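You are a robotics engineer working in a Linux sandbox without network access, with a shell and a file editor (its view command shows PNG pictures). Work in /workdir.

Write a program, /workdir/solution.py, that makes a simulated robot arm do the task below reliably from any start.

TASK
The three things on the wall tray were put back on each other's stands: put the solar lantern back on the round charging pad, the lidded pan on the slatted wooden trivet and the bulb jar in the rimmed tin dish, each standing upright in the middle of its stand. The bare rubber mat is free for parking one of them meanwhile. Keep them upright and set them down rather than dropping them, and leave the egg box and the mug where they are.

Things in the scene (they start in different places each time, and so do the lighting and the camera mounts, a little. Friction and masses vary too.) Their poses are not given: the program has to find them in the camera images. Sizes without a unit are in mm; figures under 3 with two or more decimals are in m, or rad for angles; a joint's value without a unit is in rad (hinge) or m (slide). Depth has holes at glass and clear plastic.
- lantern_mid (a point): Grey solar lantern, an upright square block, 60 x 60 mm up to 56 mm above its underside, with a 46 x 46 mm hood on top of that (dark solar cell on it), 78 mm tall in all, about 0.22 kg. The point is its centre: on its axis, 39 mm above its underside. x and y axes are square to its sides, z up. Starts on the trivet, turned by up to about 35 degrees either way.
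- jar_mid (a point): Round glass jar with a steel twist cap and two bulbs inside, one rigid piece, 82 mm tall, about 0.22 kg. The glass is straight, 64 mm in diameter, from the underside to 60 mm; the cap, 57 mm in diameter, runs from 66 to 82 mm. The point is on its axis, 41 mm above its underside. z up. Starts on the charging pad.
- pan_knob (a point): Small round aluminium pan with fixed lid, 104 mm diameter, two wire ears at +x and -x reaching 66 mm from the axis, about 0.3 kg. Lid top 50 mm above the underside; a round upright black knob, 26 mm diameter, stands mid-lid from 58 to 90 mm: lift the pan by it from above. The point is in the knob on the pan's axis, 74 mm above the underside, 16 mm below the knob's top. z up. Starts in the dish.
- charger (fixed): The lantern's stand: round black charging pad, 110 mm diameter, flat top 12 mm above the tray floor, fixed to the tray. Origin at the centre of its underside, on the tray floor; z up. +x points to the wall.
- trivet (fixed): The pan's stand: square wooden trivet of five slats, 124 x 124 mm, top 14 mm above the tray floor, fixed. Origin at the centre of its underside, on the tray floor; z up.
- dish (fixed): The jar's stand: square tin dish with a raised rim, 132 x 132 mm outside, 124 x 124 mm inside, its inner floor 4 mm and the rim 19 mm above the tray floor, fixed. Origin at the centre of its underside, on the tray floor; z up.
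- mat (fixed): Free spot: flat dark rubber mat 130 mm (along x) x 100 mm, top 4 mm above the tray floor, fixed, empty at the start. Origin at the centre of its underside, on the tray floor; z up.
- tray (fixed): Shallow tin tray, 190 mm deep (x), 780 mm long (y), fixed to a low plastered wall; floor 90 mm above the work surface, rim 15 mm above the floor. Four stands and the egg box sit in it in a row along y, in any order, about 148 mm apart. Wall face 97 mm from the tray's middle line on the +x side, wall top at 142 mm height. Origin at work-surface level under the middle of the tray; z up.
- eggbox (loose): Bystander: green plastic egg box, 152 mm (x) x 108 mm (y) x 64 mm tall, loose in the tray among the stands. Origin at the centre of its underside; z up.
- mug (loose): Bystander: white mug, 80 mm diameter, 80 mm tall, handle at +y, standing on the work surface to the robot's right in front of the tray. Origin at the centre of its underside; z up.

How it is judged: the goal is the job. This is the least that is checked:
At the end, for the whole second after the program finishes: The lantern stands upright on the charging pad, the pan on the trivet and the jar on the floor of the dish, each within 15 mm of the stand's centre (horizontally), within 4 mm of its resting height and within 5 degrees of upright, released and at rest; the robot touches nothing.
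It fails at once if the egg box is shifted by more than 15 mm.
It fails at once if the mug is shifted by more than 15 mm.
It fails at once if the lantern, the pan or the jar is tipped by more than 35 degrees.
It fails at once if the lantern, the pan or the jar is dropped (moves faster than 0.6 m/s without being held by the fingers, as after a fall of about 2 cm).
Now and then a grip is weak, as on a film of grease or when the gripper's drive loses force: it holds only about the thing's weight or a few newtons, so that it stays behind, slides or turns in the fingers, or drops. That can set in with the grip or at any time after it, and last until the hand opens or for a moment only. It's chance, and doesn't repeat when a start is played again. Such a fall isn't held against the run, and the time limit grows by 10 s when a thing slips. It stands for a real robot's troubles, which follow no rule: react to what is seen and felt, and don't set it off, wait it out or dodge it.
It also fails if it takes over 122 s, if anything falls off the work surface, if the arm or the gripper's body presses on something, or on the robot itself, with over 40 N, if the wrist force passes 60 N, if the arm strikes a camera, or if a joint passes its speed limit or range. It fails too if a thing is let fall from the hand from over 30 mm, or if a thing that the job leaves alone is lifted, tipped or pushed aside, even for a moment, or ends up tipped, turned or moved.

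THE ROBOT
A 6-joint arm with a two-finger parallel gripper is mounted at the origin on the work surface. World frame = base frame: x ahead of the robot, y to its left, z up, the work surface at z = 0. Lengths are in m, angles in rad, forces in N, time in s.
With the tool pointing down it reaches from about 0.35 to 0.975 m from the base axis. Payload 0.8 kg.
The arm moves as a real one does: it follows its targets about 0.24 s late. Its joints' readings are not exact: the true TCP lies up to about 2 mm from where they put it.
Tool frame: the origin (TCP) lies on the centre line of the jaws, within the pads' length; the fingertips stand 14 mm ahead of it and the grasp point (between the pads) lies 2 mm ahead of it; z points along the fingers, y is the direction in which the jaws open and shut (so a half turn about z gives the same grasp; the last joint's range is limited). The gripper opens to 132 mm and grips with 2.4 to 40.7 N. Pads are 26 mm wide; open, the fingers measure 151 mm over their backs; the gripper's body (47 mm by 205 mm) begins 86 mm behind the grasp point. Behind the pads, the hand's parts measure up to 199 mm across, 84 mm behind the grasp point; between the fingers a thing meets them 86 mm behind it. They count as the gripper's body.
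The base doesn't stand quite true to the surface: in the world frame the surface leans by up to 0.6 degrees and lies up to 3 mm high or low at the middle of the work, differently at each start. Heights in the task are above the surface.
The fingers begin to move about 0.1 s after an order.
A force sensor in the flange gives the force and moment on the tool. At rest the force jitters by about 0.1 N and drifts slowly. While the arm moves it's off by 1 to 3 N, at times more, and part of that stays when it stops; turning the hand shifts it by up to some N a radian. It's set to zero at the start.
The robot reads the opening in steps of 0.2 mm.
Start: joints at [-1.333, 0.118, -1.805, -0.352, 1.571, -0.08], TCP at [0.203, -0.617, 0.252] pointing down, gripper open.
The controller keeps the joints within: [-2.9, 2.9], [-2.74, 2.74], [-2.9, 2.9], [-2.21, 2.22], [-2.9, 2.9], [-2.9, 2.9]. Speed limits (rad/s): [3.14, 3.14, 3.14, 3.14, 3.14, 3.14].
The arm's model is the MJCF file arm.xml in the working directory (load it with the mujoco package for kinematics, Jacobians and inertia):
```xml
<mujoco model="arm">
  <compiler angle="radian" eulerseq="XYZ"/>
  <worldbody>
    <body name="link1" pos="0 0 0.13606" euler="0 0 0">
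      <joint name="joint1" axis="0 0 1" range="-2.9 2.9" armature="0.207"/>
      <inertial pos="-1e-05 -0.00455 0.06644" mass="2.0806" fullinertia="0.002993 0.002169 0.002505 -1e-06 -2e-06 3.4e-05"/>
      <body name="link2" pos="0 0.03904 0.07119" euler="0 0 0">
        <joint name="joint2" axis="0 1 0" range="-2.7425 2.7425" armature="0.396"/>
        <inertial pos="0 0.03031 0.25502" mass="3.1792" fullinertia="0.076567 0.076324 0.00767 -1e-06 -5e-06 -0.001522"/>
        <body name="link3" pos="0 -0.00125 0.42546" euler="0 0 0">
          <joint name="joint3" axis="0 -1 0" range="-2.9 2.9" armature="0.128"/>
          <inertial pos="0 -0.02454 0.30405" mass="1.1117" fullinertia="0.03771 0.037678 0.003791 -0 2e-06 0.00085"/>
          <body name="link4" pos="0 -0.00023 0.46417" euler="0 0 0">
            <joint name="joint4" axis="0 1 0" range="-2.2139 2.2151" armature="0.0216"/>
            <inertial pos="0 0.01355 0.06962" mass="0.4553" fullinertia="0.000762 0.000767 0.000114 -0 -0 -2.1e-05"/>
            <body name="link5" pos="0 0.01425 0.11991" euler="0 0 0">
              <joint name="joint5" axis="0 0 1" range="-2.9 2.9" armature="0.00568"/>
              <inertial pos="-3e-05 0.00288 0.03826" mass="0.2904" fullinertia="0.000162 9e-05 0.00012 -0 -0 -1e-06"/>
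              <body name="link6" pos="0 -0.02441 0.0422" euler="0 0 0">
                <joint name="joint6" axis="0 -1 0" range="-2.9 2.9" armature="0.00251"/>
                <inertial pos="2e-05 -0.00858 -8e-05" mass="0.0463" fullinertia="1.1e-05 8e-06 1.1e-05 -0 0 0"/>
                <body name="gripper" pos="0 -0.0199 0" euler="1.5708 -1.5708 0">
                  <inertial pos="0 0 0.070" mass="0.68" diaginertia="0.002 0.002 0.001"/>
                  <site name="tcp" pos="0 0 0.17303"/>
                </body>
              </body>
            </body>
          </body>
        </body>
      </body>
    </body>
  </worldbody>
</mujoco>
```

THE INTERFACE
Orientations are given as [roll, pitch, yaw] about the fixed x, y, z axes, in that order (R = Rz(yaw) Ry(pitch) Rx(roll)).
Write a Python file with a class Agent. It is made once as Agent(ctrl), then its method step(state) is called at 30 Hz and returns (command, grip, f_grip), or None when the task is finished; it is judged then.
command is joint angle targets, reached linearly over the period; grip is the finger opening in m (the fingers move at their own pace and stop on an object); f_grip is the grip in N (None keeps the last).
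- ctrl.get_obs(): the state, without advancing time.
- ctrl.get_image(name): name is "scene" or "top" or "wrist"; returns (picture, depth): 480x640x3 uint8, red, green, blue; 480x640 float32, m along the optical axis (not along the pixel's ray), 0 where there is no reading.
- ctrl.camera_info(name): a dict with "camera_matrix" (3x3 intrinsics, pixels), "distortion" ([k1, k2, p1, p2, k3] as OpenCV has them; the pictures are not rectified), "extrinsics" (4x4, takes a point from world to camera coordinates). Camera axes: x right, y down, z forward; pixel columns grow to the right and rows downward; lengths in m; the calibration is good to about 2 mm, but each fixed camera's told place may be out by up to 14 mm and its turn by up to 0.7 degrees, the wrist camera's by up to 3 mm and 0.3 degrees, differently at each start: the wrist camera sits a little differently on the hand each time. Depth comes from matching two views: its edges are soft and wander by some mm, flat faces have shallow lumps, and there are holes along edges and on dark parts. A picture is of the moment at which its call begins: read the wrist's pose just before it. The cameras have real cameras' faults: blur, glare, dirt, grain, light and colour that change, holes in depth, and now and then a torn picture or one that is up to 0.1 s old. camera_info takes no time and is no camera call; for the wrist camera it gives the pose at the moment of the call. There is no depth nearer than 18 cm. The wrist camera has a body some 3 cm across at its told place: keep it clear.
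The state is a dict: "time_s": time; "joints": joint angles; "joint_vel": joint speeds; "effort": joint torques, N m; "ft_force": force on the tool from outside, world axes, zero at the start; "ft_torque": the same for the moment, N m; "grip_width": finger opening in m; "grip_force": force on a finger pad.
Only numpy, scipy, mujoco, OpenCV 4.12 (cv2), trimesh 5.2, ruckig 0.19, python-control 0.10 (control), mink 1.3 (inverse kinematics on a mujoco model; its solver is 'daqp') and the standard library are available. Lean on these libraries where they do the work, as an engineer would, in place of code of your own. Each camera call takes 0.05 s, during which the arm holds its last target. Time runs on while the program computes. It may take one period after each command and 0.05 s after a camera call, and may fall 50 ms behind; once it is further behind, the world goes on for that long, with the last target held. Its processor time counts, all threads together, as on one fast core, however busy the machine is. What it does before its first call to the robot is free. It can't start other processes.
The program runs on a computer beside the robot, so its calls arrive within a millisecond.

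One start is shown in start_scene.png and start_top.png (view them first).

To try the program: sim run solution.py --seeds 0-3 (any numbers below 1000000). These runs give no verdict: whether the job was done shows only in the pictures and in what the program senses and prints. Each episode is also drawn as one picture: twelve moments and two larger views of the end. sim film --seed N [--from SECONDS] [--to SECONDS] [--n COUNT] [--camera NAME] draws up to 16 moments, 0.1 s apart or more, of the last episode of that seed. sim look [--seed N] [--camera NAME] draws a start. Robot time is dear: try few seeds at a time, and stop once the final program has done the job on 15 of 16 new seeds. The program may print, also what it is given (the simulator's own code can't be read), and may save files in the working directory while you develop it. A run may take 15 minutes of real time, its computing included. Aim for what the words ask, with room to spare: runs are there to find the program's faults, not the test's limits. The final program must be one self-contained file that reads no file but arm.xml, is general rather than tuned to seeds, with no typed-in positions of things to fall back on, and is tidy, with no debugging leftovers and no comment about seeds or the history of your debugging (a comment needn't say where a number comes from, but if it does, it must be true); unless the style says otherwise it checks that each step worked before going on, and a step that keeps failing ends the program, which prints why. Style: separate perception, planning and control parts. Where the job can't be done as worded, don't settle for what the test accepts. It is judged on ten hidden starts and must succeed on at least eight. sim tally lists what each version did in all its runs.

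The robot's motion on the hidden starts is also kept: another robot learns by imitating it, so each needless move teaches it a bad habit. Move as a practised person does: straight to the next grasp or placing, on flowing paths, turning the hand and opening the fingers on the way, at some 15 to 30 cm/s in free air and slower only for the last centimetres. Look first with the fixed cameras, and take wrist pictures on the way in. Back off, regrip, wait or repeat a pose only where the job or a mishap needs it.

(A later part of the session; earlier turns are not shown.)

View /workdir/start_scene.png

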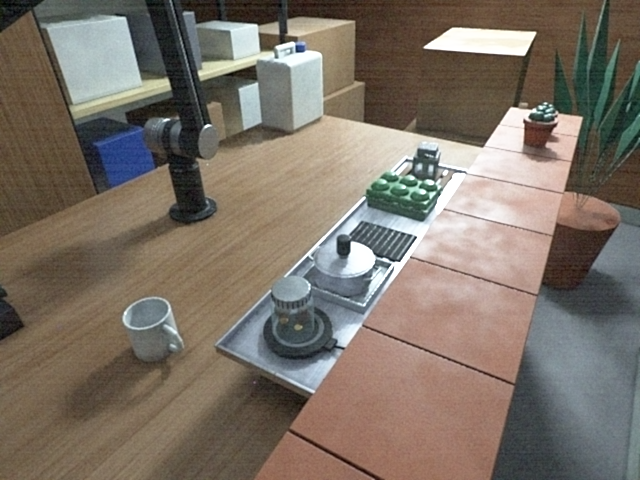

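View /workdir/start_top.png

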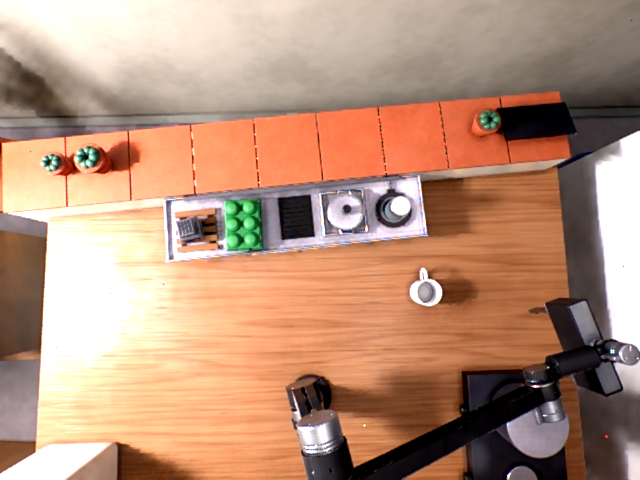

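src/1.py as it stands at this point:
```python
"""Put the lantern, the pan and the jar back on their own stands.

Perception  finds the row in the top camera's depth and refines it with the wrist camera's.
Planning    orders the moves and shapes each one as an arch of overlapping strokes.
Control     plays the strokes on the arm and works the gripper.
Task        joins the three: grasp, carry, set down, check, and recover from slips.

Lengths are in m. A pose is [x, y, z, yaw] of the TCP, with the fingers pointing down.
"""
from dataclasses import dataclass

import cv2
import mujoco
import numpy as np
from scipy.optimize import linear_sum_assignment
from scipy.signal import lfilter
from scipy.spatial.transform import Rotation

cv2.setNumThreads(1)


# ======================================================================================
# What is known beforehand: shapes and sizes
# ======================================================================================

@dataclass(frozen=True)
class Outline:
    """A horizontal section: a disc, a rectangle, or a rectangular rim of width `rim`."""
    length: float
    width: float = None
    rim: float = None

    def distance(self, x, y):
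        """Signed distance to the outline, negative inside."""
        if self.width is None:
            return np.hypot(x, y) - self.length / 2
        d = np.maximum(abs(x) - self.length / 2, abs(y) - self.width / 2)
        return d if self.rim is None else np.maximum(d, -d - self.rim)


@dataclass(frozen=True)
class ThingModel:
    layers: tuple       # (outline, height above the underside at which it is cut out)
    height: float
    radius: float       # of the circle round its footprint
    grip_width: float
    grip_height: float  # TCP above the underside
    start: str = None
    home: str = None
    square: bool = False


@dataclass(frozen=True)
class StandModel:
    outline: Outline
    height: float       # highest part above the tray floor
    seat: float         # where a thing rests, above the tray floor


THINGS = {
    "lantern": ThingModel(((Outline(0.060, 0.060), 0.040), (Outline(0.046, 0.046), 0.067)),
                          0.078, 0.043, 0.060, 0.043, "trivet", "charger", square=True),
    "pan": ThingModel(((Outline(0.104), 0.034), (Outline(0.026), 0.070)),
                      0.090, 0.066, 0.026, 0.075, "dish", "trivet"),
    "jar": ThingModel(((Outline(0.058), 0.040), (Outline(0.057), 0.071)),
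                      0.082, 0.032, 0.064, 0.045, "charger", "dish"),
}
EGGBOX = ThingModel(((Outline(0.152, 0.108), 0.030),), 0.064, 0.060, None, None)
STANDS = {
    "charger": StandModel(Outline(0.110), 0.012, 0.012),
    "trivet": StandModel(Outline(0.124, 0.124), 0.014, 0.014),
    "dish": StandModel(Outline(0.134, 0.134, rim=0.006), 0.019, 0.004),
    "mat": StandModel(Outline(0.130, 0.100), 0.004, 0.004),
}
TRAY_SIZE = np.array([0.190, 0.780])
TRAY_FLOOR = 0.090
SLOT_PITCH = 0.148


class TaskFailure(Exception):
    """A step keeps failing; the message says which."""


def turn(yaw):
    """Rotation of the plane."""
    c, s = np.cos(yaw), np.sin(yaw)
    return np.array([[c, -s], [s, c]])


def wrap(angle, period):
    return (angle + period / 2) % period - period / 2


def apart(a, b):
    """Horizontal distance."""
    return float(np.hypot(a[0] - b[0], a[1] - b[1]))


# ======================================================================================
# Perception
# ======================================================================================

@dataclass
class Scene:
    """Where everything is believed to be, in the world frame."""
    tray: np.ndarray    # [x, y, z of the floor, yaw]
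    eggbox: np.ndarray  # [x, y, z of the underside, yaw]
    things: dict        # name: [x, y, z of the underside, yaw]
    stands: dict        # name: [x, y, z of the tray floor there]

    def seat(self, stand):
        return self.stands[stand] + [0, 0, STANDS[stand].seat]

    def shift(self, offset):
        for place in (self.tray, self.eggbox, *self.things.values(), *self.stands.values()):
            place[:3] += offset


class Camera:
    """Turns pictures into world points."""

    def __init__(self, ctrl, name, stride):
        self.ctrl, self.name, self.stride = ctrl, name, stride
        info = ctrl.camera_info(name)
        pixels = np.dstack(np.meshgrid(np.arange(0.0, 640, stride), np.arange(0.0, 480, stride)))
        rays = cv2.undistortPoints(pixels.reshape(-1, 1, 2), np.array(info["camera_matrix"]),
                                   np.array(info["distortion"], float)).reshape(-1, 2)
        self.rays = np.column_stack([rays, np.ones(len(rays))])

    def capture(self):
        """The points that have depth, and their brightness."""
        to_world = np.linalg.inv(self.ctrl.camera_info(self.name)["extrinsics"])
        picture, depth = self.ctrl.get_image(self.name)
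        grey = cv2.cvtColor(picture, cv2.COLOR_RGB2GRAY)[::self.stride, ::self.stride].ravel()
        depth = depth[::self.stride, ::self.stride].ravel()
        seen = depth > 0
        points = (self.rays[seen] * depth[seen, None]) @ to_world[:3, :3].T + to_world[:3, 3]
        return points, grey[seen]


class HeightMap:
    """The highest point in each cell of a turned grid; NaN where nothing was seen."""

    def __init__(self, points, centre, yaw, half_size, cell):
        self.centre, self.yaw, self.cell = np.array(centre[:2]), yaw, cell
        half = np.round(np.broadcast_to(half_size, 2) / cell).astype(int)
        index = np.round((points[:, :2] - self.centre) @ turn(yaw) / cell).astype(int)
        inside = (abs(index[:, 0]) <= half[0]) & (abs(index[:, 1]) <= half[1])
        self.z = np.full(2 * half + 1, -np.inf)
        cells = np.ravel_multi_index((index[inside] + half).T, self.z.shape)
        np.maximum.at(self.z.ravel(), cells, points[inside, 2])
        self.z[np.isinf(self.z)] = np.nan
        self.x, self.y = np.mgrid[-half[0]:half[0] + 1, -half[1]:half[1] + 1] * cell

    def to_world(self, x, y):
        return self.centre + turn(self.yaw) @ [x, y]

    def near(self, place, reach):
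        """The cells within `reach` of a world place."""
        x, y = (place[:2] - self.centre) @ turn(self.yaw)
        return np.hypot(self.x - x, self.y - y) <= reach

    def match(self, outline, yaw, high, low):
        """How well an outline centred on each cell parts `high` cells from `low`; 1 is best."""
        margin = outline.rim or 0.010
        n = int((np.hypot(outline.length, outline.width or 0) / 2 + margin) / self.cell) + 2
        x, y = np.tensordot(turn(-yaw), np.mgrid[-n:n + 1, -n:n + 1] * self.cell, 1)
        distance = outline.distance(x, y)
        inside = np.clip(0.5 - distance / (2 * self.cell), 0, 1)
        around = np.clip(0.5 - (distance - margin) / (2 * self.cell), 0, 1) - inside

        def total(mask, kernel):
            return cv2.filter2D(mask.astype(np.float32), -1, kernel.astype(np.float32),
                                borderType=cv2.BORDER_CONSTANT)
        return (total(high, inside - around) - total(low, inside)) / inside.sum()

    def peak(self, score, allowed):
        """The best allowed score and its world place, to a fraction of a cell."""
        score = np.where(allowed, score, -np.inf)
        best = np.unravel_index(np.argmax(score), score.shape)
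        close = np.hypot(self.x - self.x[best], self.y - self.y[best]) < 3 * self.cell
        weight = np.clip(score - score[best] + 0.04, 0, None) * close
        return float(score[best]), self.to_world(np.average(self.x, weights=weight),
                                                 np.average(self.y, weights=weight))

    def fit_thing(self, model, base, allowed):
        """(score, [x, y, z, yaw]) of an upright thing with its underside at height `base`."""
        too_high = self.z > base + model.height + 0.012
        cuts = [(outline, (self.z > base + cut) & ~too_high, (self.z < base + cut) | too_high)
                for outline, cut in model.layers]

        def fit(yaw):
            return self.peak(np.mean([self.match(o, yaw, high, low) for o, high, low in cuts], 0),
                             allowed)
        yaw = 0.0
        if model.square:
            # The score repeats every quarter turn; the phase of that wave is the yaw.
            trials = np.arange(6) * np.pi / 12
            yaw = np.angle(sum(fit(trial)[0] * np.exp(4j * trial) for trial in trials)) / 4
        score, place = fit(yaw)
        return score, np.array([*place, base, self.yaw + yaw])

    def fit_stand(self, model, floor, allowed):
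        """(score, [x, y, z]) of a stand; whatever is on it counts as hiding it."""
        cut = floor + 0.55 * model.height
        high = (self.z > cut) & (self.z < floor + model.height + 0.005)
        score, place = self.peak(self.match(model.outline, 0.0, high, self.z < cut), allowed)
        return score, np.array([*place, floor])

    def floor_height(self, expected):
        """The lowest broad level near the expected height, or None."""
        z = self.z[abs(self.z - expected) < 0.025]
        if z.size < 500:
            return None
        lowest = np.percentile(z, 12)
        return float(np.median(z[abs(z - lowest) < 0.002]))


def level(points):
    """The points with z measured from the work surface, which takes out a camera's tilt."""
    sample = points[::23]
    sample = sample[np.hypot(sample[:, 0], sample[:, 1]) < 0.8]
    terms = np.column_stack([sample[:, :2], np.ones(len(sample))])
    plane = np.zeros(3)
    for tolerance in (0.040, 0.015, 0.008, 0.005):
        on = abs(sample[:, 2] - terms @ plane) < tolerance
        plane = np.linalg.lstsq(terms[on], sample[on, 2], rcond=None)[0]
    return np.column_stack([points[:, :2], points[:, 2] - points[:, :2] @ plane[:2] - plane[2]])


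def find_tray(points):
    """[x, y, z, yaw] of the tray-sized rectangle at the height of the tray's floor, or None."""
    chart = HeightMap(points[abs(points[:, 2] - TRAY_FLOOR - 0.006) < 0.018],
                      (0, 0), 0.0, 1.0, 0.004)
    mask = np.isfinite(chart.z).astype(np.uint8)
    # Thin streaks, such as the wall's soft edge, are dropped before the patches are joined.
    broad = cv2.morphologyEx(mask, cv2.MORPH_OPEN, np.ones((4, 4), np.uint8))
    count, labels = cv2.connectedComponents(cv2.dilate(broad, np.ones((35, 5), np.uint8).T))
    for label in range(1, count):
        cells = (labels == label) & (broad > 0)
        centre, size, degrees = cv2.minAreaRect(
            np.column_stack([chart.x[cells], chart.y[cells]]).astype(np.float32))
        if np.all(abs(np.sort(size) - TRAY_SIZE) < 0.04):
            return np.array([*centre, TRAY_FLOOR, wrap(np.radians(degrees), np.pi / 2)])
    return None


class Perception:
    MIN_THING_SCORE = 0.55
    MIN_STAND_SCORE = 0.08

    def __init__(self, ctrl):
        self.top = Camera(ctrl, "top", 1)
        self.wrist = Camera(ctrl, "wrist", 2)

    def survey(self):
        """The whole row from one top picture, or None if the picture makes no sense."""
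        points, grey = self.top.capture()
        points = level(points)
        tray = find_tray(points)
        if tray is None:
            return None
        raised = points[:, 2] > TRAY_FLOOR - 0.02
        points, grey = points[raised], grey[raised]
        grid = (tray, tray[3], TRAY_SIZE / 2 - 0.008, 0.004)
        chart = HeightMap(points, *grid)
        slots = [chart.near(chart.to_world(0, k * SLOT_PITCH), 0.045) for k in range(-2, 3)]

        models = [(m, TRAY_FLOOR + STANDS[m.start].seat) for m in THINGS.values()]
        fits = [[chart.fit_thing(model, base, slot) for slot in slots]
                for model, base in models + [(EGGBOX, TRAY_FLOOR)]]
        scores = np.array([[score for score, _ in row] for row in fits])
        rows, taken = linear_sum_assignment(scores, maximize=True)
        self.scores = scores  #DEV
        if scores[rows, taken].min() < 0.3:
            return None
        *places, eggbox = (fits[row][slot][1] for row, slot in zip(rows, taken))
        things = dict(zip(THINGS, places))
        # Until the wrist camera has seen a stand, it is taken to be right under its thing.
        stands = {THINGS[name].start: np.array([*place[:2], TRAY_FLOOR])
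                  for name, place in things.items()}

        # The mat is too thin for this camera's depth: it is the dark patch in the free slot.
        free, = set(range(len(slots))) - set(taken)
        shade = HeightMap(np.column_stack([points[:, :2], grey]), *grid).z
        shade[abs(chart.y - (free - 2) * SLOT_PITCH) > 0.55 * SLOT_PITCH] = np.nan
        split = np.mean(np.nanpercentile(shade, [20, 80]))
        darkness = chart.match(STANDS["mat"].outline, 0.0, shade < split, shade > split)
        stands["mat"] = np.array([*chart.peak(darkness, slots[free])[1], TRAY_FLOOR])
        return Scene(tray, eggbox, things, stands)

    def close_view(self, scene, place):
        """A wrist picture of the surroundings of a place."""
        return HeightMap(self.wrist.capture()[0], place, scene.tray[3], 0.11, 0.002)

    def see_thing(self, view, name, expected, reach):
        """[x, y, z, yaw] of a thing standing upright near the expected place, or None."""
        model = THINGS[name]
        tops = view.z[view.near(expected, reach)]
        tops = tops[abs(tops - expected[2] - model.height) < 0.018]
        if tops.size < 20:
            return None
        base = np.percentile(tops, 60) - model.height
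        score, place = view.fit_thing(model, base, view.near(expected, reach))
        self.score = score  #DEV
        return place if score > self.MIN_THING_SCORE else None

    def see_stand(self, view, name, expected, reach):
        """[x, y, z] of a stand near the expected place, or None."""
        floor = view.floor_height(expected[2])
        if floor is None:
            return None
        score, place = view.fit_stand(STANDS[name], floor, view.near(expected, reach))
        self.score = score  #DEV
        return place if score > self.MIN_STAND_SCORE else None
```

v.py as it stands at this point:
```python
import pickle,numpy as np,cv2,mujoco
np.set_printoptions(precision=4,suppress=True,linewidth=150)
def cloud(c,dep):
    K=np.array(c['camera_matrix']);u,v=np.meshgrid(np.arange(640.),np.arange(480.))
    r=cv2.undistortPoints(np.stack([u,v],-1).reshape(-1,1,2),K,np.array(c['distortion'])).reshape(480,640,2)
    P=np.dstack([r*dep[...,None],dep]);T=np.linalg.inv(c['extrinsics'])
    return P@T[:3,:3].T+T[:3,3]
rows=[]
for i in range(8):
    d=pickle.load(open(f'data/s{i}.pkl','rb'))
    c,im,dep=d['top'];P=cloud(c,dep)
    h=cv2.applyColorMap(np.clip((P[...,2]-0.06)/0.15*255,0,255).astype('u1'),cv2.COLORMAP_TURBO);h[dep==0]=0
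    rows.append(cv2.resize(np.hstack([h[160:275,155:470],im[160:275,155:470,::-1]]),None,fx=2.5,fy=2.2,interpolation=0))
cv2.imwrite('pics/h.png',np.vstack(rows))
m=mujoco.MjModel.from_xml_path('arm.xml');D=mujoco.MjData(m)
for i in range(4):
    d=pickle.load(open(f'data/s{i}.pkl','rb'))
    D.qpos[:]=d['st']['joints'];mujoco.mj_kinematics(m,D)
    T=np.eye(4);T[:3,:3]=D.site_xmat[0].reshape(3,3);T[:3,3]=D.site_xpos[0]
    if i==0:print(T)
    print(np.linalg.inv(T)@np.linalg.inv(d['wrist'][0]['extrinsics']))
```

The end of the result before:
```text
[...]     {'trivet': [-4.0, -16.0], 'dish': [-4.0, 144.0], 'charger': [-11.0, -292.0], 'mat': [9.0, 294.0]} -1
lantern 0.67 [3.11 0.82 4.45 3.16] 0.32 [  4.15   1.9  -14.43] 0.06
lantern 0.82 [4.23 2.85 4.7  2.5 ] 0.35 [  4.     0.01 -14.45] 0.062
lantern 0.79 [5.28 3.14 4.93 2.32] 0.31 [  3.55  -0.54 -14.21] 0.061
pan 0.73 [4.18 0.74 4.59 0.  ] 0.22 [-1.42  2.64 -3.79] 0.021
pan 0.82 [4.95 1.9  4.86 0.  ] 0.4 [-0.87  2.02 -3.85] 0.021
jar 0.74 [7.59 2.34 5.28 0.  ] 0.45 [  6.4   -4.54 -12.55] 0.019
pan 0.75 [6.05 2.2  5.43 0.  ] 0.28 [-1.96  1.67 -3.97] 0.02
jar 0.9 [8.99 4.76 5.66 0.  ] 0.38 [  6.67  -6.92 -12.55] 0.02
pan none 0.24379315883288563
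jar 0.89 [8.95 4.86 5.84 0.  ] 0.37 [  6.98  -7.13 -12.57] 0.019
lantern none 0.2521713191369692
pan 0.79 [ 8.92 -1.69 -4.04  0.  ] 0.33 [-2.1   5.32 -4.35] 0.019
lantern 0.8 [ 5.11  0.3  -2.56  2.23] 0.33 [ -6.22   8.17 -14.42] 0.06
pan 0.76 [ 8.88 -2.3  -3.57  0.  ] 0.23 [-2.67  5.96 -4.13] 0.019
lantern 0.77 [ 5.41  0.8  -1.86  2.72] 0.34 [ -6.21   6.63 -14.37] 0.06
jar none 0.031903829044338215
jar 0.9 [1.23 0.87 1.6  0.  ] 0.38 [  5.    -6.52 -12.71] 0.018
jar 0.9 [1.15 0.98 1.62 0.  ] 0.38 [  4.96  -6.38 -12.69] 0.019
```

```bash
cd /workdir; python - <<'E'
s=open('src/1.py').read()
a=s.index("        grid = (tray, tray[3]"); 
s=s[:a]+'''        slots = [tray[:2] + turn(tray[3]) @ [0, k * SLOT_PITCH] for k in range(-2, 3)]
        charts = [HeightMap(points, slot, tray[3], 0.088, 0.004) for slot in slots]

        fits = [[chart.fit_thing(model, TRAY_FLOOR + STANDS[model.start].seat, 0.045)
                 for chart in charts] for model in THINGS.values()]
        fits.append([chart.fit_thing(EGGBOX, TRAY_FLOOR, 0.045) for chart in charts])
        scores = np.array([[score for score, _ in row] for row in fits])
        # From this far the lantern and the jar look alike; their stands tell them apart.
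        support = np.zeros_like(scores)
        support[:-1] = [[chart.fit_stand(STANDS[model.start], TRAY_FLOOR, 0.03)[0]
                         for chart in charts] for model in THINGS.values()]
        rows, taken = linear_sum_assignment(scores + support, maximize=True)
        self.scores = scores, support, taken  #DEV
        if scores[rows, taken].min() < 0.3:
            return None
        *places, eggbox = (fits[row][slot][1] for row, slot in zip(rows, taken))
        things = dict(zip(THINGS, places))
        # Until the wrist camera has seen a stand, it is taken to be right under its thing.
        stands = {THINGS[name].start: np.array([*place[:2], TRAY_FLOOR])
                  for name, place in things.items()}

        # The mat is too thin for this camera's depth: it is the dark patch in the free slot.
        free, = set(range(len(slots))) - set(taken)
        shade = HeightMap(np.column_stack([points[:, :2], grey]), slots[free], tray[3], 0.08, 0.004)
        split = np.mean(np.nanpercentile(shade.z, [20, 80]))
        darkness = shade.match(STANDS["mat"].outline, 0.0, shade.z < split, shade.z > split)
        stands["mat"] = np.array([*shade.peak(darkness, 0.03)[1], TRAY_FLOOR])
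        return Scene(tray, eggbox, things, stands)

    def close_view(self, place):
        """The points of a new wrist picture that lie round a place."""
        points = self.wrist.capture()[0]
        return points[(abs(points[:, 0] - place[0]) < 0.15) & (abs(points[:, 1] - place[1]) < 0.15)]

    def see_thing(self, view, name, expected, reach):
        """[x, y, z, yaw] of a thing standing upright near the expected place, or None."""
        model = THINGS[name]
        chart = HeightMap(view, expected, 0.0, reach + model.radius, 0.002)
        tops = chart.z[chart.within(reach)]
        tops = tops[abs(tops - expected[2] - model.height) < 0.018]
        if tops.size < 20:
            return None
        score, place = chart.fit_thing(model, np.percentile(tops, 60) - model.height, reach)
        self.score = score  #DEV
        return place if score > self.MIN_THING_SCORE else None

    def see_stand(self, view, name, expected, tray_yaw):
        """[x, y, z] of a stand near the expected place, or None."""
        chart = HeightMap(view, expected, tray_yaw, 0.10, 0.002)
        floor = chart.floor_height(expected[2])
        if floor is None:
            return None
        score, place = chart.fit_stand(STANDS[name], floor, 0.028)
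        self.score = score  #DEV
        return place if score > self.MIN_STAND_SCORE else None
'''
s=s.replace('''        raised = points[:, 2] > TRAY_FLOOR - 0.02
        points, grey = points[raised], grey[raised]
''','''        x, y = abs((points[:, :2] - tray[:2]) @ turn(tray[3])).T
        inside = (x < TRAY_SIZE[0] / 2 - 0.010) & (y < TRAY_SIZE[1] / 2 - 0.010)
        points, grey = points[inside], grey[inside]
''')
s=s.replace('''    def near(self, place, reach):
        """The cells within `reach` of a world place."""
        x, y = (place[:2] - self.centre) @ turn(self.yaw)
        return np.hypot(self.x - x, self.y - y) <= reach
''','''    def within(self, reach):
        """The cells within `reach` of the centre."""
        return np.hypot(self.x, self.y) <= reach
''')
s=s.replace('''"""The best allowed score and its world place, to a fraction of a cell."""
        score = np.where(allowed, score''','''"""The best score within `reach` and its world place, to a fraction of a cell."""
        score = np.where(self.within(reach), score''').replace("allowed","reach")
s=s.replace("np.ones((35, 5), np.uint8).T","np.ones((5, 35), np.uint8)").replace("MIN_STAND_SCORE = 0.08","MIN_STAND_SCORE = 0.15")
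open('src/1.py','w').write(s)
E
cat > src/2.py <<'E'


# ======================================================================================
# Planning
# ======================================================================================

PERIOD = 1 / 30
TRAVEL_SPEED = 0.28
LIFT_SPEED = 0.19
TOUCH_SPEED = 0.02
TURN_SPEED = 1.2        # rad/s
ACCELERATION = 1.0
ARM_SMOOTHING = 0.14    # s; the part of the arm's lag that rounds off corners
FINGERTIP = 0.014       # ahead of the TCP
FINGER_ROOM = 0.032     # the jaws open this much wider than the thing
HAND_RADIUS = 0.062     # over the backs of the opened fingers
CLEARANCE = 0.014
LOOK_HEIGHT = 0.165     # of the empty hand's TCP above the tray floor


class Stroke:
    """A straight displacement from rest to rest: cosine ramps about a steady speed."""

    def __init__(self, delta, speed):
        self.delta = np.array(delta, float)
        length = max(np.linalg.norm(self.delta[:3]), abs(self.delta[3]) * speed / TURN_SPEED)
        ramp = min(np.pi * speed / (2 * ACCELERATION), np.sqrt(np.pi * length / (2 * ACCELERATION)))
        self.ramp = max(ramp, 0.12)
        self.duration = max(length / speed, self.ramp) + self.ramp

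    def progress(self, t):
        """The share covered t seconds after the start."""
        def covered(u):
            u = np.maximum(u, 0)
            return np.where(u < self.ramp, u - self.ramp / np.pi * np.sin(np.pi * u / self.ramp),
                            2 * u - self.ramp) / 2
        braking = self.duration - self.ramp
        return (covered(t) - covered(t - braking)) / braking

    def as_followed(self):
        """Times, and the share covered by then once the arm has smoothed the stroke."""
        times = np.arange(0, self.duration + 5 * ARM_SMOOTHING, 0.01)
        keep = np.exp(-0.01 / ARM_SMOOTHING)
        return times, lfilter([1 - keep], [1, -keep], self.progress(times))


class Arch:
    """Rise, cross and descend, the three overlapping as far as the obstacles allow.

    `leave` and `arrive` are the TCP heights below which the hand must move only vertically;
    an obstacle is (place, horizontal reach, least TCP height within that reach).
    """

    def __init__(self, start, goal, leave, arrive, obstacles, least_top=0.0):
        self.cross = Stroke((goal - start) * [1, 1, 0, 1], TRAVEL_SPEED)
        times, share = self.cross.as_followed()
        track = start[:2] + share[:, None] * self.cross.delta[:2]
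        need = np.where(share < 0.5, leave, arrive)
        for place, reach, height in obstacles:
            over = np.linalg.norm(track - place[:2], axis=1) < reach
            need[over] = np.maximum(need[over], height)
        self.top = max(need.max() + 0.008, least_top, start[2], goal[2])
        self.rise = Stroke([0, 0, self.top - start[2], 0], LIFT_SPEED)
        self.descend = Stroke([0, 0, goal[2] - self.top, 0], LIFT_SPEED)

        sweep = max(apart(start, goal), abs(self.cross.delta[3]) * HAND_RADIUS)
        between = (share * sweep > 0.002) & ((1 - share) * sweep > 0.006)
        times, need = times[between], need[between]
        t, done = self.rise.as_followed()
        high_from = np.interp(need - start[2], done * self.rise.delta[2], t)
        t, done = self.descend.as_followed()
        high_until = np.interp(self.top - need, -done * self.descend.delta[2], t)
        self.cross_at = np.max(high_from - times, initial=0.0)
        self.descend_at = max(self.cross_at + np.max(times - high_until, initial=0.0),
                              self.rise.duration)


def obstacles_for(scene, radius, hang, ignore):
    """What a body of this radius, hanging this far below the TCP, has to clear."""
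    bodies = [(place, THINGS[name]) for name, place in scene.things.items() if name not in ignore]
    return [(place, model.radius + radius + 0.006, place[2] + model.height + hang + CLEARANCE)
            for place, model in bodies + [(scene.eggbox, EGGBOX)]]


def grasp_pose(scene, name):
    """From above, the jaws as nearly along the row as the thing's sides allow."""
    model, place, yaw = THINGS[name], scene.things[name], scene.tray[3]
    if model.square:
        yaw += wrap(place[3] - yaw, np.pi / 2)
    return np.array([place[0], place[1], place[2] + model.grip_height, yaw])


def plan_reach(scene, start, name, released=None):
    """The empty hand's way to a thing, high enough for the wrist camera to see it."""
    def above(thing):
        return scene.things[thing][2] + THINGS[thing].height + FINGERTIP + 0.008
    return Arch(start, grasp_pose(scene, name), above(released) if released else 0.0, above(name),
                obstacles_for(scene, HAND_RADIUS, FINGERTIP, (name, released)),
                max(scene.tray[2] + LOOK_HEIGHT, above(name) + 0.035))


def plan_carry(scene, start, name, stand, hang, gap):
    """The way of a held thing, its underside `hang` below the TCP, to `gap` above a stand."""
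    goal = np.array([*scene.seat(stand) + [0, 0, hang + gap], start[3]])
    over_rims = scene.stands[stand][2] + max(s.height for s in STANDS.values()) + hang + 0.012
    return Arch(start, goal, max(over_rims, start[2] + 0.010), over_rims,
                obstacles_for(scene, THINGS[name].radius, hang, (name,)))


def plan_moves(scene, hand):
    """The shortest series of (thing, stand) moves. The pan is wider than the mat: not parked."""
    def series(parked):
        moves, free = [(parked, "mat")], THINGS[parked].start
        for _ in THINGS:
            name = next(n for n, model in THINGS.items() if model.home == free)
            moves.append((name, free))
            free = THINGS[name].start
        return moves

    def length(moves):
        places, route = dict(scene.things), [hand]
        for name, stand in moves:
            route += [places[name], scene.stands[stand]]
            places[name] = scene.stands[stand]
        return sum(map(apart, route, route[1:]))
    return min(map(series, ("lantern", "jar")), key=length)


# ======================================================================================
# Control
# ======================================================================================

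GRIP_FORCE = 18.0


class Kinematics:
    def __init__(self):
        self.model = mujoco.MjModel.from_xml_path("arm.xml")
        self.data = mujoco.MjData(self.model)
        self.tcp = self.data.site("tcp")

    def pose(self, joints):
        self.data.qpos[:] = joints
        mujoco.mj_kinematics(self.model, self.data)
        return np.array([*self.tcp.xpos, np.arctan2(self.tcp.xmat[3], self.tcp.xmat[0])])

    def solve(self, pose, joints):
        """The joints for a pose, by Newton steps from nearby joints."""
        wanted = Rotation.from_euler("xyz", [np.pi, 0, pose[3]]).as_matrix()
        jacobian = np.zeros((6, 6))
        for _ in range(3):
            shift = pose[:3] - self.pose(joints)[:3]
            twist = Rotation.from_matrix(wanted @ self.tcp.xmat.reshape(3, 3).T).as_rotvec()
            mujoco.mj_comPos(self.model, self.data)
            mujoco.mj_jacSite(self.model, self.data, jacobian[:3], jacobian[3:], self.tcp.id)
            joints = joints + np.linalg.lstsq(jacobian, np.r_[shift, twist], rcond=1e-3)[0]
        return np.clip(joints, *(0.98 * self.model.jnt_range.T))


class Arm:
    """Plays a sum of strokes, so that corrections blend into a move under way."""
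    MAX_JOINT_STEP = 0.09   # rad a period

    def __init__(self, state):
        self.kinematics = Kinematics()
        self.state = state
        self.joints = np.array(state["joints"])
        self.pose = self.origin = self.kinematics.pose(self.joints)
        self.strokes = []   # (start time, stroke)
        self.clock = 0.0
        self.opening = state["grip_width"]

    def sense(self, state):
        # Time spent on pictures is made up for, but never in one big jump.
        self.clock += min(state["time_s"] - self.state["time_s"], 2 * PERIOD)
        self.state = state
        self.pose = self.kinematics.pose(state["joints"])

    def command(self):
        for start, stroke in list(self.strokes):
            if self.clock >= start + stroke.duration:
                self.origin = self.origin + stroke.delta
                self.strokes.remove((start, stroke))
        step = self.kinematics.solve(self.target(self.clock + PERIOD), self.joints) - self.joints
        self.joints = self.joints + step / max(1.0, abs(step).max() / self.MAX_JOINT_STEP)
        return self.joints, self.opening, GRIP_FORCE

    def target(self, time):
        return self.origin + sum(s.delta * s.progress(time - start) for start, s in self.strokes)

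    @property
    def goal(self):
        """Where the strokes under way will end."""
        return self.origin + sum(stroke.delta for _, stroke in self.strokes)

    @property
    def time_left(self):
        return max((start + s.duration - self.clock for start, s in self.strokes), default=0.0)

    @property
    def width(self):
        return self.state["grip_width"]

    @property
    def push(self):
        """Upward force on the hand."""
        return self.state["ft_force"][2]

    def add(self, stroke, after=0.0):
        self.strokes.append((self.clock + max(after, 0.0), stroke))

    def steer(self, pose, speed=LIFT_SPEED):
        """Bend the move under way so that it ends at this pose."""
        self.add(Stroke(pose - self.goal, speed))

    def hold(self, pose):
        self.origin, self.strokes = np.array(pose), []

    def brake(self):
        """Drop the strokes and come smoothly to rest."""
        here = self.target(self.clock)
        velocity = (here - self.target(self.clock - PERIOD)) / PERIOD
        speed = max(np.linalg.norm(velocity[:3]), 0.08)
        stroke = Stroke(velocity * np.pi * speed / (2 * ACCELERATION), speed)
        self.hold(here - stroke.delta / 2)
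        self.strokes.append((self.clock - stroke.duration / 2, stroke))

    def wait(self, seconds):
        end = self.clock + seconds
        while self.clock < end:
            yield

    def finish(self):
        """Wait until the arm has caught up with its strokes."""
        yield from self.wait(self.time_left + 0.3)

    def close(self):
        """Shut the fingers and wait until they stand still."""
        self.opening = 0.0
        yield from self.wait(0.2)
        widths = []
        while len(widths) < 3 or (widths[-3] - widths[-1] > 0.0005 and len(widths) < 60):
            widths.append(self.width)
            yield

    def release(self, opening):
        """Open the fingers and wait until they are off the thing."""
        self.opening, shut, end = opening, self.width, self.clock + 1.0
        while self.width < min(shut + 0.004, opening - 0.002) and self.clock < end:
            yield
E
cat > src/3.py <<'E'


# ======================================================================================
# Task
# ======================================================================================

class Mishap(Exception):
    """A step didn't work, and may be tried again."""


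class Task:
    """Each step is a generator that yields once per control period."""
    ATTEMPTS = 5
    PICTURE_INTERVAL = 0.15
    SET_DOWN_GAP = 0.004
    PLACE_TOLERANCE = 0.010

    def __init__(self, perception, arm):
        self.eyes, self.arm = perception, arm
        self.scene = None
        self.registered = False
        self.stand_fixes = {name: [] for name in STANDS}

    def run(self):
        self.scene = yield from self.survey()
        moves = plan_moves(self.scene, self.arm.pose)
        print(moves)  #DEV
        self.head_for(moves[0][0])
        for (name, stand), (following, _) in zip(moves, moves[1:] + [(None, None)]):
            yield from self.approach(name)
            hang = yield from self.grip(name)
            yield from self.carry(name, stand, hang)
            yield from self.leave(name, stand, following)
        yield from self.arm.finish()

    def survey(self):
        for _ in range(self.ATTEMPTS):
            scene = self.eyes.survey()
            yield
            if scene is not None:
                return scene
        raise TaskFailure("the top camera doesn't show the tray with its things")

    def head_for(self, name, released=None):
        arm = self.arm
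        arch = plan_reach(self.scene, arm.goal, name, released)
        arm.add(arch.rise)
        arm.add(arch.cross, arch.cross_at)
        self.descend_at = arm.clock + arch.descend_at

    def update_stand(self, view, stand):
        scene = self.scene
        fix = self.eyes.see_stand(view, stand, scene.stands[stand], scene.tray[3])
        if fix is not None:
            self.stand_fixes[stand].append(fix)
            scene.stands[stand] = np.median(self.stand_fixes[stand][-3:], axis=0)
        return fix

    def approach(self, name):
        arm, scene, model = self.arm, self.scene, THINGS[name]
        arm.opening = model.grip_width + FINGER_ROOM
        fixes, descending, next_picture = [], False, 0.0
        deadline = arm.clock + arm.time_left + 2.5
        while True:
            place = scene.things[name]
            if descending and arm.pose[2] < place[2] + model.height + 0.028:
                break
            if arm.clock > deadline:
                raise Mishap(f"the {name} isn't seen where it should be")
            if apart(arm.pose, place) < 0.11 and arm.clock >= next_picture:
                next_picture = arm.clock + self.PICTURE_INTERVAL
                view = self.eyes.close_view(place)
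                fix = self.eyes.see_thing(view, name, place, 0.03 if self.registered else 0.045)
                if fix is not None:
                    confirmed = apart(fix, place) < 0.006
                    if not self.registered:
                        scene.shift(fix[:3] - place[:3])
                    fix[3] = place[3] + wrap(fix[3] - place[3], np.pi / 2)
                    fixes.append(fix)
                    scene.things[name] = np.median(fixes[-3:], axis=0) if len(fixes) > 2 else fix.copy()
                    self.update_stand(view, min(STANDS, key=lambda s: apart(scene.stands[s], fix)))
                    pose = grasp_pose(scene, name)
                    arm.steer(pose if descending else np.array([*pose[:2], arm.goal[2], pose[3]]))
                    if confirmed and not descending:
                        descending = True
                        arm.add(Stroke(pose - arm.goal, LIFT_SPEED), self.descend_at - arm.clock)
            yield
        self.registered = True
        while arm.pose[2] > arm.goal[2] + 0.008:
            yield

    def grip(self, name):
        arm, model = self.arm, THINGS[name]
        yield from arm.close()
        if abs(arm.width - model.grip_width) > 0.005:
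            raise Mishap(f"the fingers shut to {1000 * arm.width:.0f} mm on the {name}")
        return arm.pose[2] - self.scene.things[name][2]

    def carry(self, name, stand, hang):
        arm, scene, model = self.arm, self.scene, THINGS[name]
        arch = plan_carry(scene, arm.goal, name, stand, hang, self.SET_DOWN_GAP)
        arm.add(arch.rise)
        arm.add(arch.cross, arch.cross_at)
        arm.add(arch.descend, arch.descend_at)
        seat = arm.goal[2] - self.SET_DOWN_GAP
        arm.add(Stroke([0, 0, -0.016, 0], TOUCH_SPEED), arm.time_left - 0.12)
        forces = []
        while arm.time_left > 0:
            forces.append(arm.push)
            if arm.width < model.grip_width - 0.02:
                raise Mishap("lost")
            if len(forces) > 30 and arm.pose[2] < seat + 0.012 and min(forces[-2:]) > np.median(forces) + 3.5:
                break
            if len(forces) % 10 == 0: self.eyes.close_view(arm.pose)  #DEV
            yield
        arm.hold([*arm.goal[:2], arm.pose[2], arm.goal[3]])
        print(name, 'touch', 1000 * (arm.pose[2] - seat), 1000*(arm.pose[:2]-arm.goal[:2]))  #DEV
        scene.things[name][:3] = scene.seat(stand)
        yield from arm.release(model.grip_width + FINGER_ROOM)

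    def leave(self, name, stand, following):
        arm, scene, model = self.arm, self.scene, THINGS[name]
        self.head_for(following or name, name)
        place = scene.things[name]
        while arm.pose[2] < place[2] + model.height + 0.032:
            yield
        view = self.eyes.close_view(place)
        fix = self.eyes.see_thing(view, name, place, 0.03)
        seen = self.update_stand(view, stand)
        print(name, 'placed', None if fix is None or seen is None else 1000 * (fix[:3] - seen))
        yield


class Agent:
    def __init__(self, ctrl):
        self.arm = Arm(ctrl.get_obs())
        self.steps = Task(Perception(ctrl), self.arm).run()

    def step(self, state):
        self.arm.sense(state)
        try:
            next(self.steps)
        except StopIteration:
            return None
        except (TaskFailure, Mishap) as failure:
            print(f"Stopped: {failure}")
            return None
        return self.arm.command()
E
cat > src/dev.py <<'E'


import pickle, time, zlib
np.set_printoptions(precision=1, suppress=True)
class Spy:
    def __init__(s,c): s.c=c; s.pics=[]
    def get_obs(s): return s.c.get_obs()
    def camera_info(s,n): return s.c.camera_info(n)
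    def get_image(s,n):
        o=s.c.get_obs();i=s.c.camera_info(n);r=s.c.get_image(n);s.pics.append((n,o,i)+tuple(r));return r
_A=Agent
SEEN=[]
def _w(fn):
    f=getattr(Perception,fn)
    def g(s,view,name,*a,**k):
        s.score=0;r=f(s,view,name,*a,**k);SEEN.append((s.wrist.ctrl.pics[-1][1]['time_s'],name,s.score,None if r is None else r.copy()));return r
    setattr(Perception,fn,g)
_w('see_thing');_w('see_stand')
class Agent(_A):
    def __init__(s,c): s.spy=Spy(c); s.log=[]; super().__init__(s.spy)
    def step(s,st):
        try: r=super().step(st)
        except Exception:
            import traceback; print(traceback.format_exc()); r=None
        g=s.steps;ph=[]
        while g is not None: ph.append(g.__name__); g=g.gi_yieldfrom
        s.log.append((st,s.arm.pose,s.arm.target(s.arm.clock),s.arm.opening,'/'.join(ph[1:])))
        if r is None:
            f='data/r_%06d.pkl'%(time.time()*100%1e6); print(f)
            pickle.dump((s.log,s.spy.pics,SEEN),open(f,'wb'))
        return r
E
cat > mk.sh <<'E'
cat src/1.py src/2.py src/3.py | grep -v '#DEV' > solution.py
cat src/1.py src/2.py src/3.py src/dev.py > dev.py
E
cat > go.sh <<'E'
sh mk.sh; sim run dev.py --seeds $1 > out.txt; grep -v 'drawn\|printed' out.txt
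awk '/^seed [0-9]+:/{s=$2; sub(":","",s)} /data\/r_/{system("mv "$1" data/run"s".pkl")}' out.txt
E
cat > t1.py <<'E'
import pickle,glob,time
exec(open('src/1.py').read())
np.set_printoptions(precision=2,suppress=True,linewidth=150)
class Fake:
    def camera_info(s,n): return s.d[n][0]
    def get_image(s,n): return s.d[n][1:]
F=Fake();tops=[]
for i in range(8):
    F.d=pickle.load(open(f'data/s{i}.pkl','rb'));tops+=[(i,F.d['top']),(i,F.d['top2'])]
for f in sorted(glob.glob('data/run*')): tops.append((f,pickle.load(open(f,'rb'))[1][0][2:]))
P=Perception(F)
for i,tp in tops:
    F.d['top']=tp;t=time.process_time();s=P.survey()
    if s is None: print(i,None);continue
    a,b,k=P.scores
    m=lambda a:round(a[0,k[0]]+a[2,k[2]]-a[0,k[2]]-a[2,k[0]],2)
    print(i,round(time.process_time()-t,2),k,a[range(4),k],m(a),m(b),(s.stands['mat'][:2]-s.tray[:2])@turn(s.tray[3])*1e3)
E
OMP_NUM_THREADS=1 python t1.py && sh go.sh 0-1
```

```text
0 0.21 [2 0 3 4] [0.66 0.71 0.76 0.82] 0.26 0.55 [   1.47 -149.71]
0 0.21 [2 0 3 4] [0.67 0.68 0.74 0.82] 0.23 0.52 [   0.79 -153.82]
1 0.22 [2 4 0 3] [0.73 0.57 0.75 0.82] 0.21 0.54 [  -5.61 -152.02]
1 0.22 [2 4 0 3] [0.73 0.63 0.77 0.82] 0.26 0.56 [  -5.24 -152.6 ]
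2 0.22 [3 2 1 0] [0.64 0.58 0.75 0.83] 0.25 0.51 [  7.28 291.42]
2 0.22 [3 2 1 0] [0.68 0.56 0.77 0.82] 0.28 0.49 [  6.33 290.87]
3 0.22 [0 4 2 1] [0.65 0.67 0.77 0.81] 0.28 0.36 [ -2.4  147.94]
3 0.21 [0 4 2 1] [0.66 0.64 0.78 0.78] 0.27 0.42 [ -0.   145.12]
4 0.21 [3 2 1 4] [0.65 0.6  0.75 0.77] 0.2 0.58 [  -2.49 -300.34]
4 0.21 [3 2 1 4] [0.69 0.66 0.79 0.77] 0.32 0.58 [  -2.35 -300.  ]
5 0.21 [1 0 4 2] [0.65 0.68 0.77 0.81] 0.28 0.39 [  7.49 145.61]
5 0.21 [1 0 4 2] [0.69 0.71 0.55 0.84] 0.23 0.39 [  7.82 145.38]
6 0.2 [1 3 4 0] [0.7  0.61 0.72 0.8 ] 0.22 0.47 [-13.03  -3.01]
6 0.21 [1 3 4 0] [0.73 0.67 0.7  0.81] 0.19 0.45 [-13.66  -0.  ]
7 0.21 [2 3 0 1] [0.69 0.62 0.75 0.83] 0.17 0.5 [  9.47 293.74]
7 0.21 [2 3 0 1] [0.68 0.67 0.75 0.82] 0.22 0.43 [  9.65 293.74]
seed 0: stopped at 25.55 s: the program stopped with an error, or used up its computing time (25.55 s, 0.13 s of it while the program computed)
  peaks (forces smoothed over 0.04 s; joint_speed as a share of its limit): {'wrist_N': 7.97, 'joint_speed': 0.2}
    Traceback (most recent call last):
      File "/workdir/dev.py", line 747, in step
        pickle.dump((s.log,s.spy.pics,SEEN),open(f,'wb'))
        ~~~~~~~~~~~^^^^^^^^^^^^^^^^^^^^^^^^^^^^^^^^^^^^^^
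    OSError: [Errno 27] File too large
    [('lantern', 'mat'), ('pan', 'trivet'), ('jar', 'dish'), ('lantern', 'charger')]
    lantern touch -0.6433634907715979 [ 1.8 -1.1]
    lantern placed [ 0.2 -1.1  4.1]
    pan touch -0.10596357401979062 [3.5 1.4]
    pan placed None
    jar touch 6.279861158713845 [ 3.4 -1.6]
    jar placed [ 4.6 -4.3  4.1]
    lantern touch 0.2548153507959672 [3.1 0.6]
    lantern placed [ 4.1 -0.9 12.2]
    data/r_721197.pkl
seed 1: stopped at 26.22 s: the program stopped with an error, or used up its computing time (26.22 s, 0.19 s of it while the program computed)
  peaks (forces smoothed over 0.04 s; joint_speed as a share of its limit): {'wrist_N': 8.26, 'joint_speed': 0.22}
    Traceback (most recent call last):
      File "/workdir/dev.py", line 747, in step
        pickle.dump((s.log,s.spy.pics,SEEN),open(f,'wb'))
        ~~~~~~~~~~~^^^^^^^^^^^^^^^^^^^^^^^^^^^^^^^^^^^^^^
    OSError: [Errno 27] File too large
    [('jar', 'mat'), ('lantern', 'charger'), ('pan', 'trivet'), ('jar', 'dish')]
    jar touch -0.2914449097135008 [ 1.1 -2.8]
    jar placed [7.1 1.  4.7]
    lantern touch 0.9621201613679575 [ 1.4 -2.7]
    lantern placed [ 2.5 -2.6 12.7]
    pan touch 0.24860629524367517 [ 3.1 -2.3]
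    pan placed None
    jar touch 0.9673801100651414 [3.3 2.3]
    jar placed [3.7 3.3 4.7]
    data/r_721174.pkl
2 run
```

```bash
cd /workdir; ls -la data/r_*; python - <<'E'
import pickle,cv2,numpy as np,os
s=open('src/dev.py').read()
s=s.replace("pickle.dump((s.log,s.spy.pics,SEEN)","pickle.dump((s.log,[(n,o,i,cv2.imencode('.jpg',im)[1],cv2.imencode('.png',np.clip(d*1e4,0,65535).astype('u2'))[1]) for n,o,i,im,d in s.spy.pics],SEEN)")
open('src/dev.py','w').write(s)
for k,f in enumerate(['data/r_721197.pkl','data/r_721174.pkl']):
    u=pickle._Unpickler(open(f,'rb'))
    try:u.load()
    except Exception as e: pass
    log=u.metastack[0][0];pics=[p for p in u.metastack[1] if isinstance(p,tuple) and len(p)==5]
    print(len(log),len(pics))
    pickle.dump((log,[(n,o,i,cv2.imencode('.jpg',im)[1],cv2.imencode('.png',np.clip(d*1e4,0,65535).astype('u2'))[1]) for n,o,i,im,d in pics],[]),open(f'data/run{k}.pkl','wb'));os.remove(f)
E
python -c "import matplotlib" ; cat > lib.py <<'E'
import pickle,numpy as np,cv2,sys
exec(open('v.py').read().split('rows=[]')[0])
def load(k):
    log,pics,seen=pickle.load(open(f'data/run{k}.pkl','rb'))
    return log,[(n,o,i,cv2.imdecode(a,1),cv2.imdecode(d,-1).astype('f4')/1e4) for n,o,i,a,d in pics],seen
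E
cat > plot.py <<'E'
from lib import *
log,pics,seen=load(sys.argv[1])
t0,t1=map(float,sys.argv[2:4]) if len(sys.argv)>2 else (0,999)
log=[l for l in log if t0<=l[0]['time_s']<=t1]
t=np.array([l[0]['time_s'] for l in log]);P=np.array([l[1] for l in log])*1e3;C=np.array([l[2] for l in log])*1e3
F=np.array([l[0]['ft_force'] for l in log]);g=lambda k:np.array([l[0][k] for l in log])
pan=[('x',[P[:,0],C[:,0]]),('y',[P[:,1],C[:,1]]),('z',[P[:,2],C[:,2]]),('v',[np.linalg.norm(np.gradient(P[:,:3],t,axis=0),axis=1)]),('Fz',[F[:,2]]),('Fxy',F.T[:2]),('grip',[g('grip_width')*1e3,g('grip_force')])]
W,H=1800,190;im=np.full((H*len(pan)+300,W,3),255,'u1');X=lambda u:50+(u-t[0])/(t[-1]-t[0])*(W-60)
for s in range(int(t[0])+1,int(t[-1])+1): cv2.line(im,(int(X(s)),0),(int(X(s)),H*len(pan)),(220,)*3);cv2.putText(im,str(s),(int(X(s)),12),0,.4,(0,0,0))
for k,(n,ys) in enumerate(pan):
    lo,hi=np.min(ys),np.max(ys);Y=lambda y:k*H+H-10-(y-lo)/(hi-lo)*(H-25)
    for v in np.linspace(lo,hi,5): cv2.line(im,(50,int(Y(v))),(W,int(Y(v))),(220,)*3);cv2.putText(im,'%.1f'%v,(0,int(Y(v))),0,.4,(0,0,0))
    cv2.putText(im,n,(60,k*H+30),0,.6,(0,0,0))
    for y,c in zip(ys,[(200,0,0),(0,0,220)]): cv2.polylines(im,[np.c_[X(t),Y(y)].astype('i4')],False,c,1,16)
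cv2.polylines(im,[np.c_[700-P[:,1]*1.7,im.shape[0]-(P[:,2]-120)*1.7].astype('i4')],False,(0,0,0),1,16)
cv2.imwrite('pics/plot.png',im)
T=[]
for n,o,c,a,d in pics:
    if not t0<=o['time_s']<=t1: continue
    h=cv2.applyColorMap(np.clip((cloud(c,d)[...,2]-0.075)/0.2*255,0,255).astype('u1'),cv2.COLORMAP_TURBO);h[d==0]=0
    x=cv2.resize(np.hstack([a[...,::-1],h]),(480,180),interpolation=3);cv2.putText(x,'%.2f'%o['time_s'],(2,175),0,.5,(0,255,255));T.append(x)
T=T[:40]
while len(T)%4:T.append(T[0]*0)
if T:cv2.imwrite('pics/w.png',np.vstack([np.hstack(T[i:i+4]) for i in range(0,len(T),4)]))
E
python plot.py 0
```

View /workdir/pics/plot.png

View /workdir/pics/w.png

```text
ls: cannot access 'data/r_*': No such file or directory
Traceback (most recent call last):
  File "<stdin>", line 6, in <module>
FileNotFoundError: [Errno 2] No such file or directory: 'data/r_721197.pkl'
Traceback (most recent call last):
  File "/workdir/plot.py", line 2, in <module>
    log,pics,seen=load(sys.argv[1])
                  ~~~~^^^^^^^^^^^^^
  File "/workdir/lib.py", line 4, in load
    log,pics,seen=pickle.load(open(f'data/run{k}.pkl','rb'))
                  ~~~~~~~~~~~^^^^^^^^^^^^^^^^^^^^^^^^^^^^^^^
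_pickle.UnpicklingError: pickle data was truncated
```

```text
The path /workdir/pics/plot.png does not exist. Please provide a valid path.
```

```text
The path /workdir/pics/w.png does not exist. Please provide a valid path.
```

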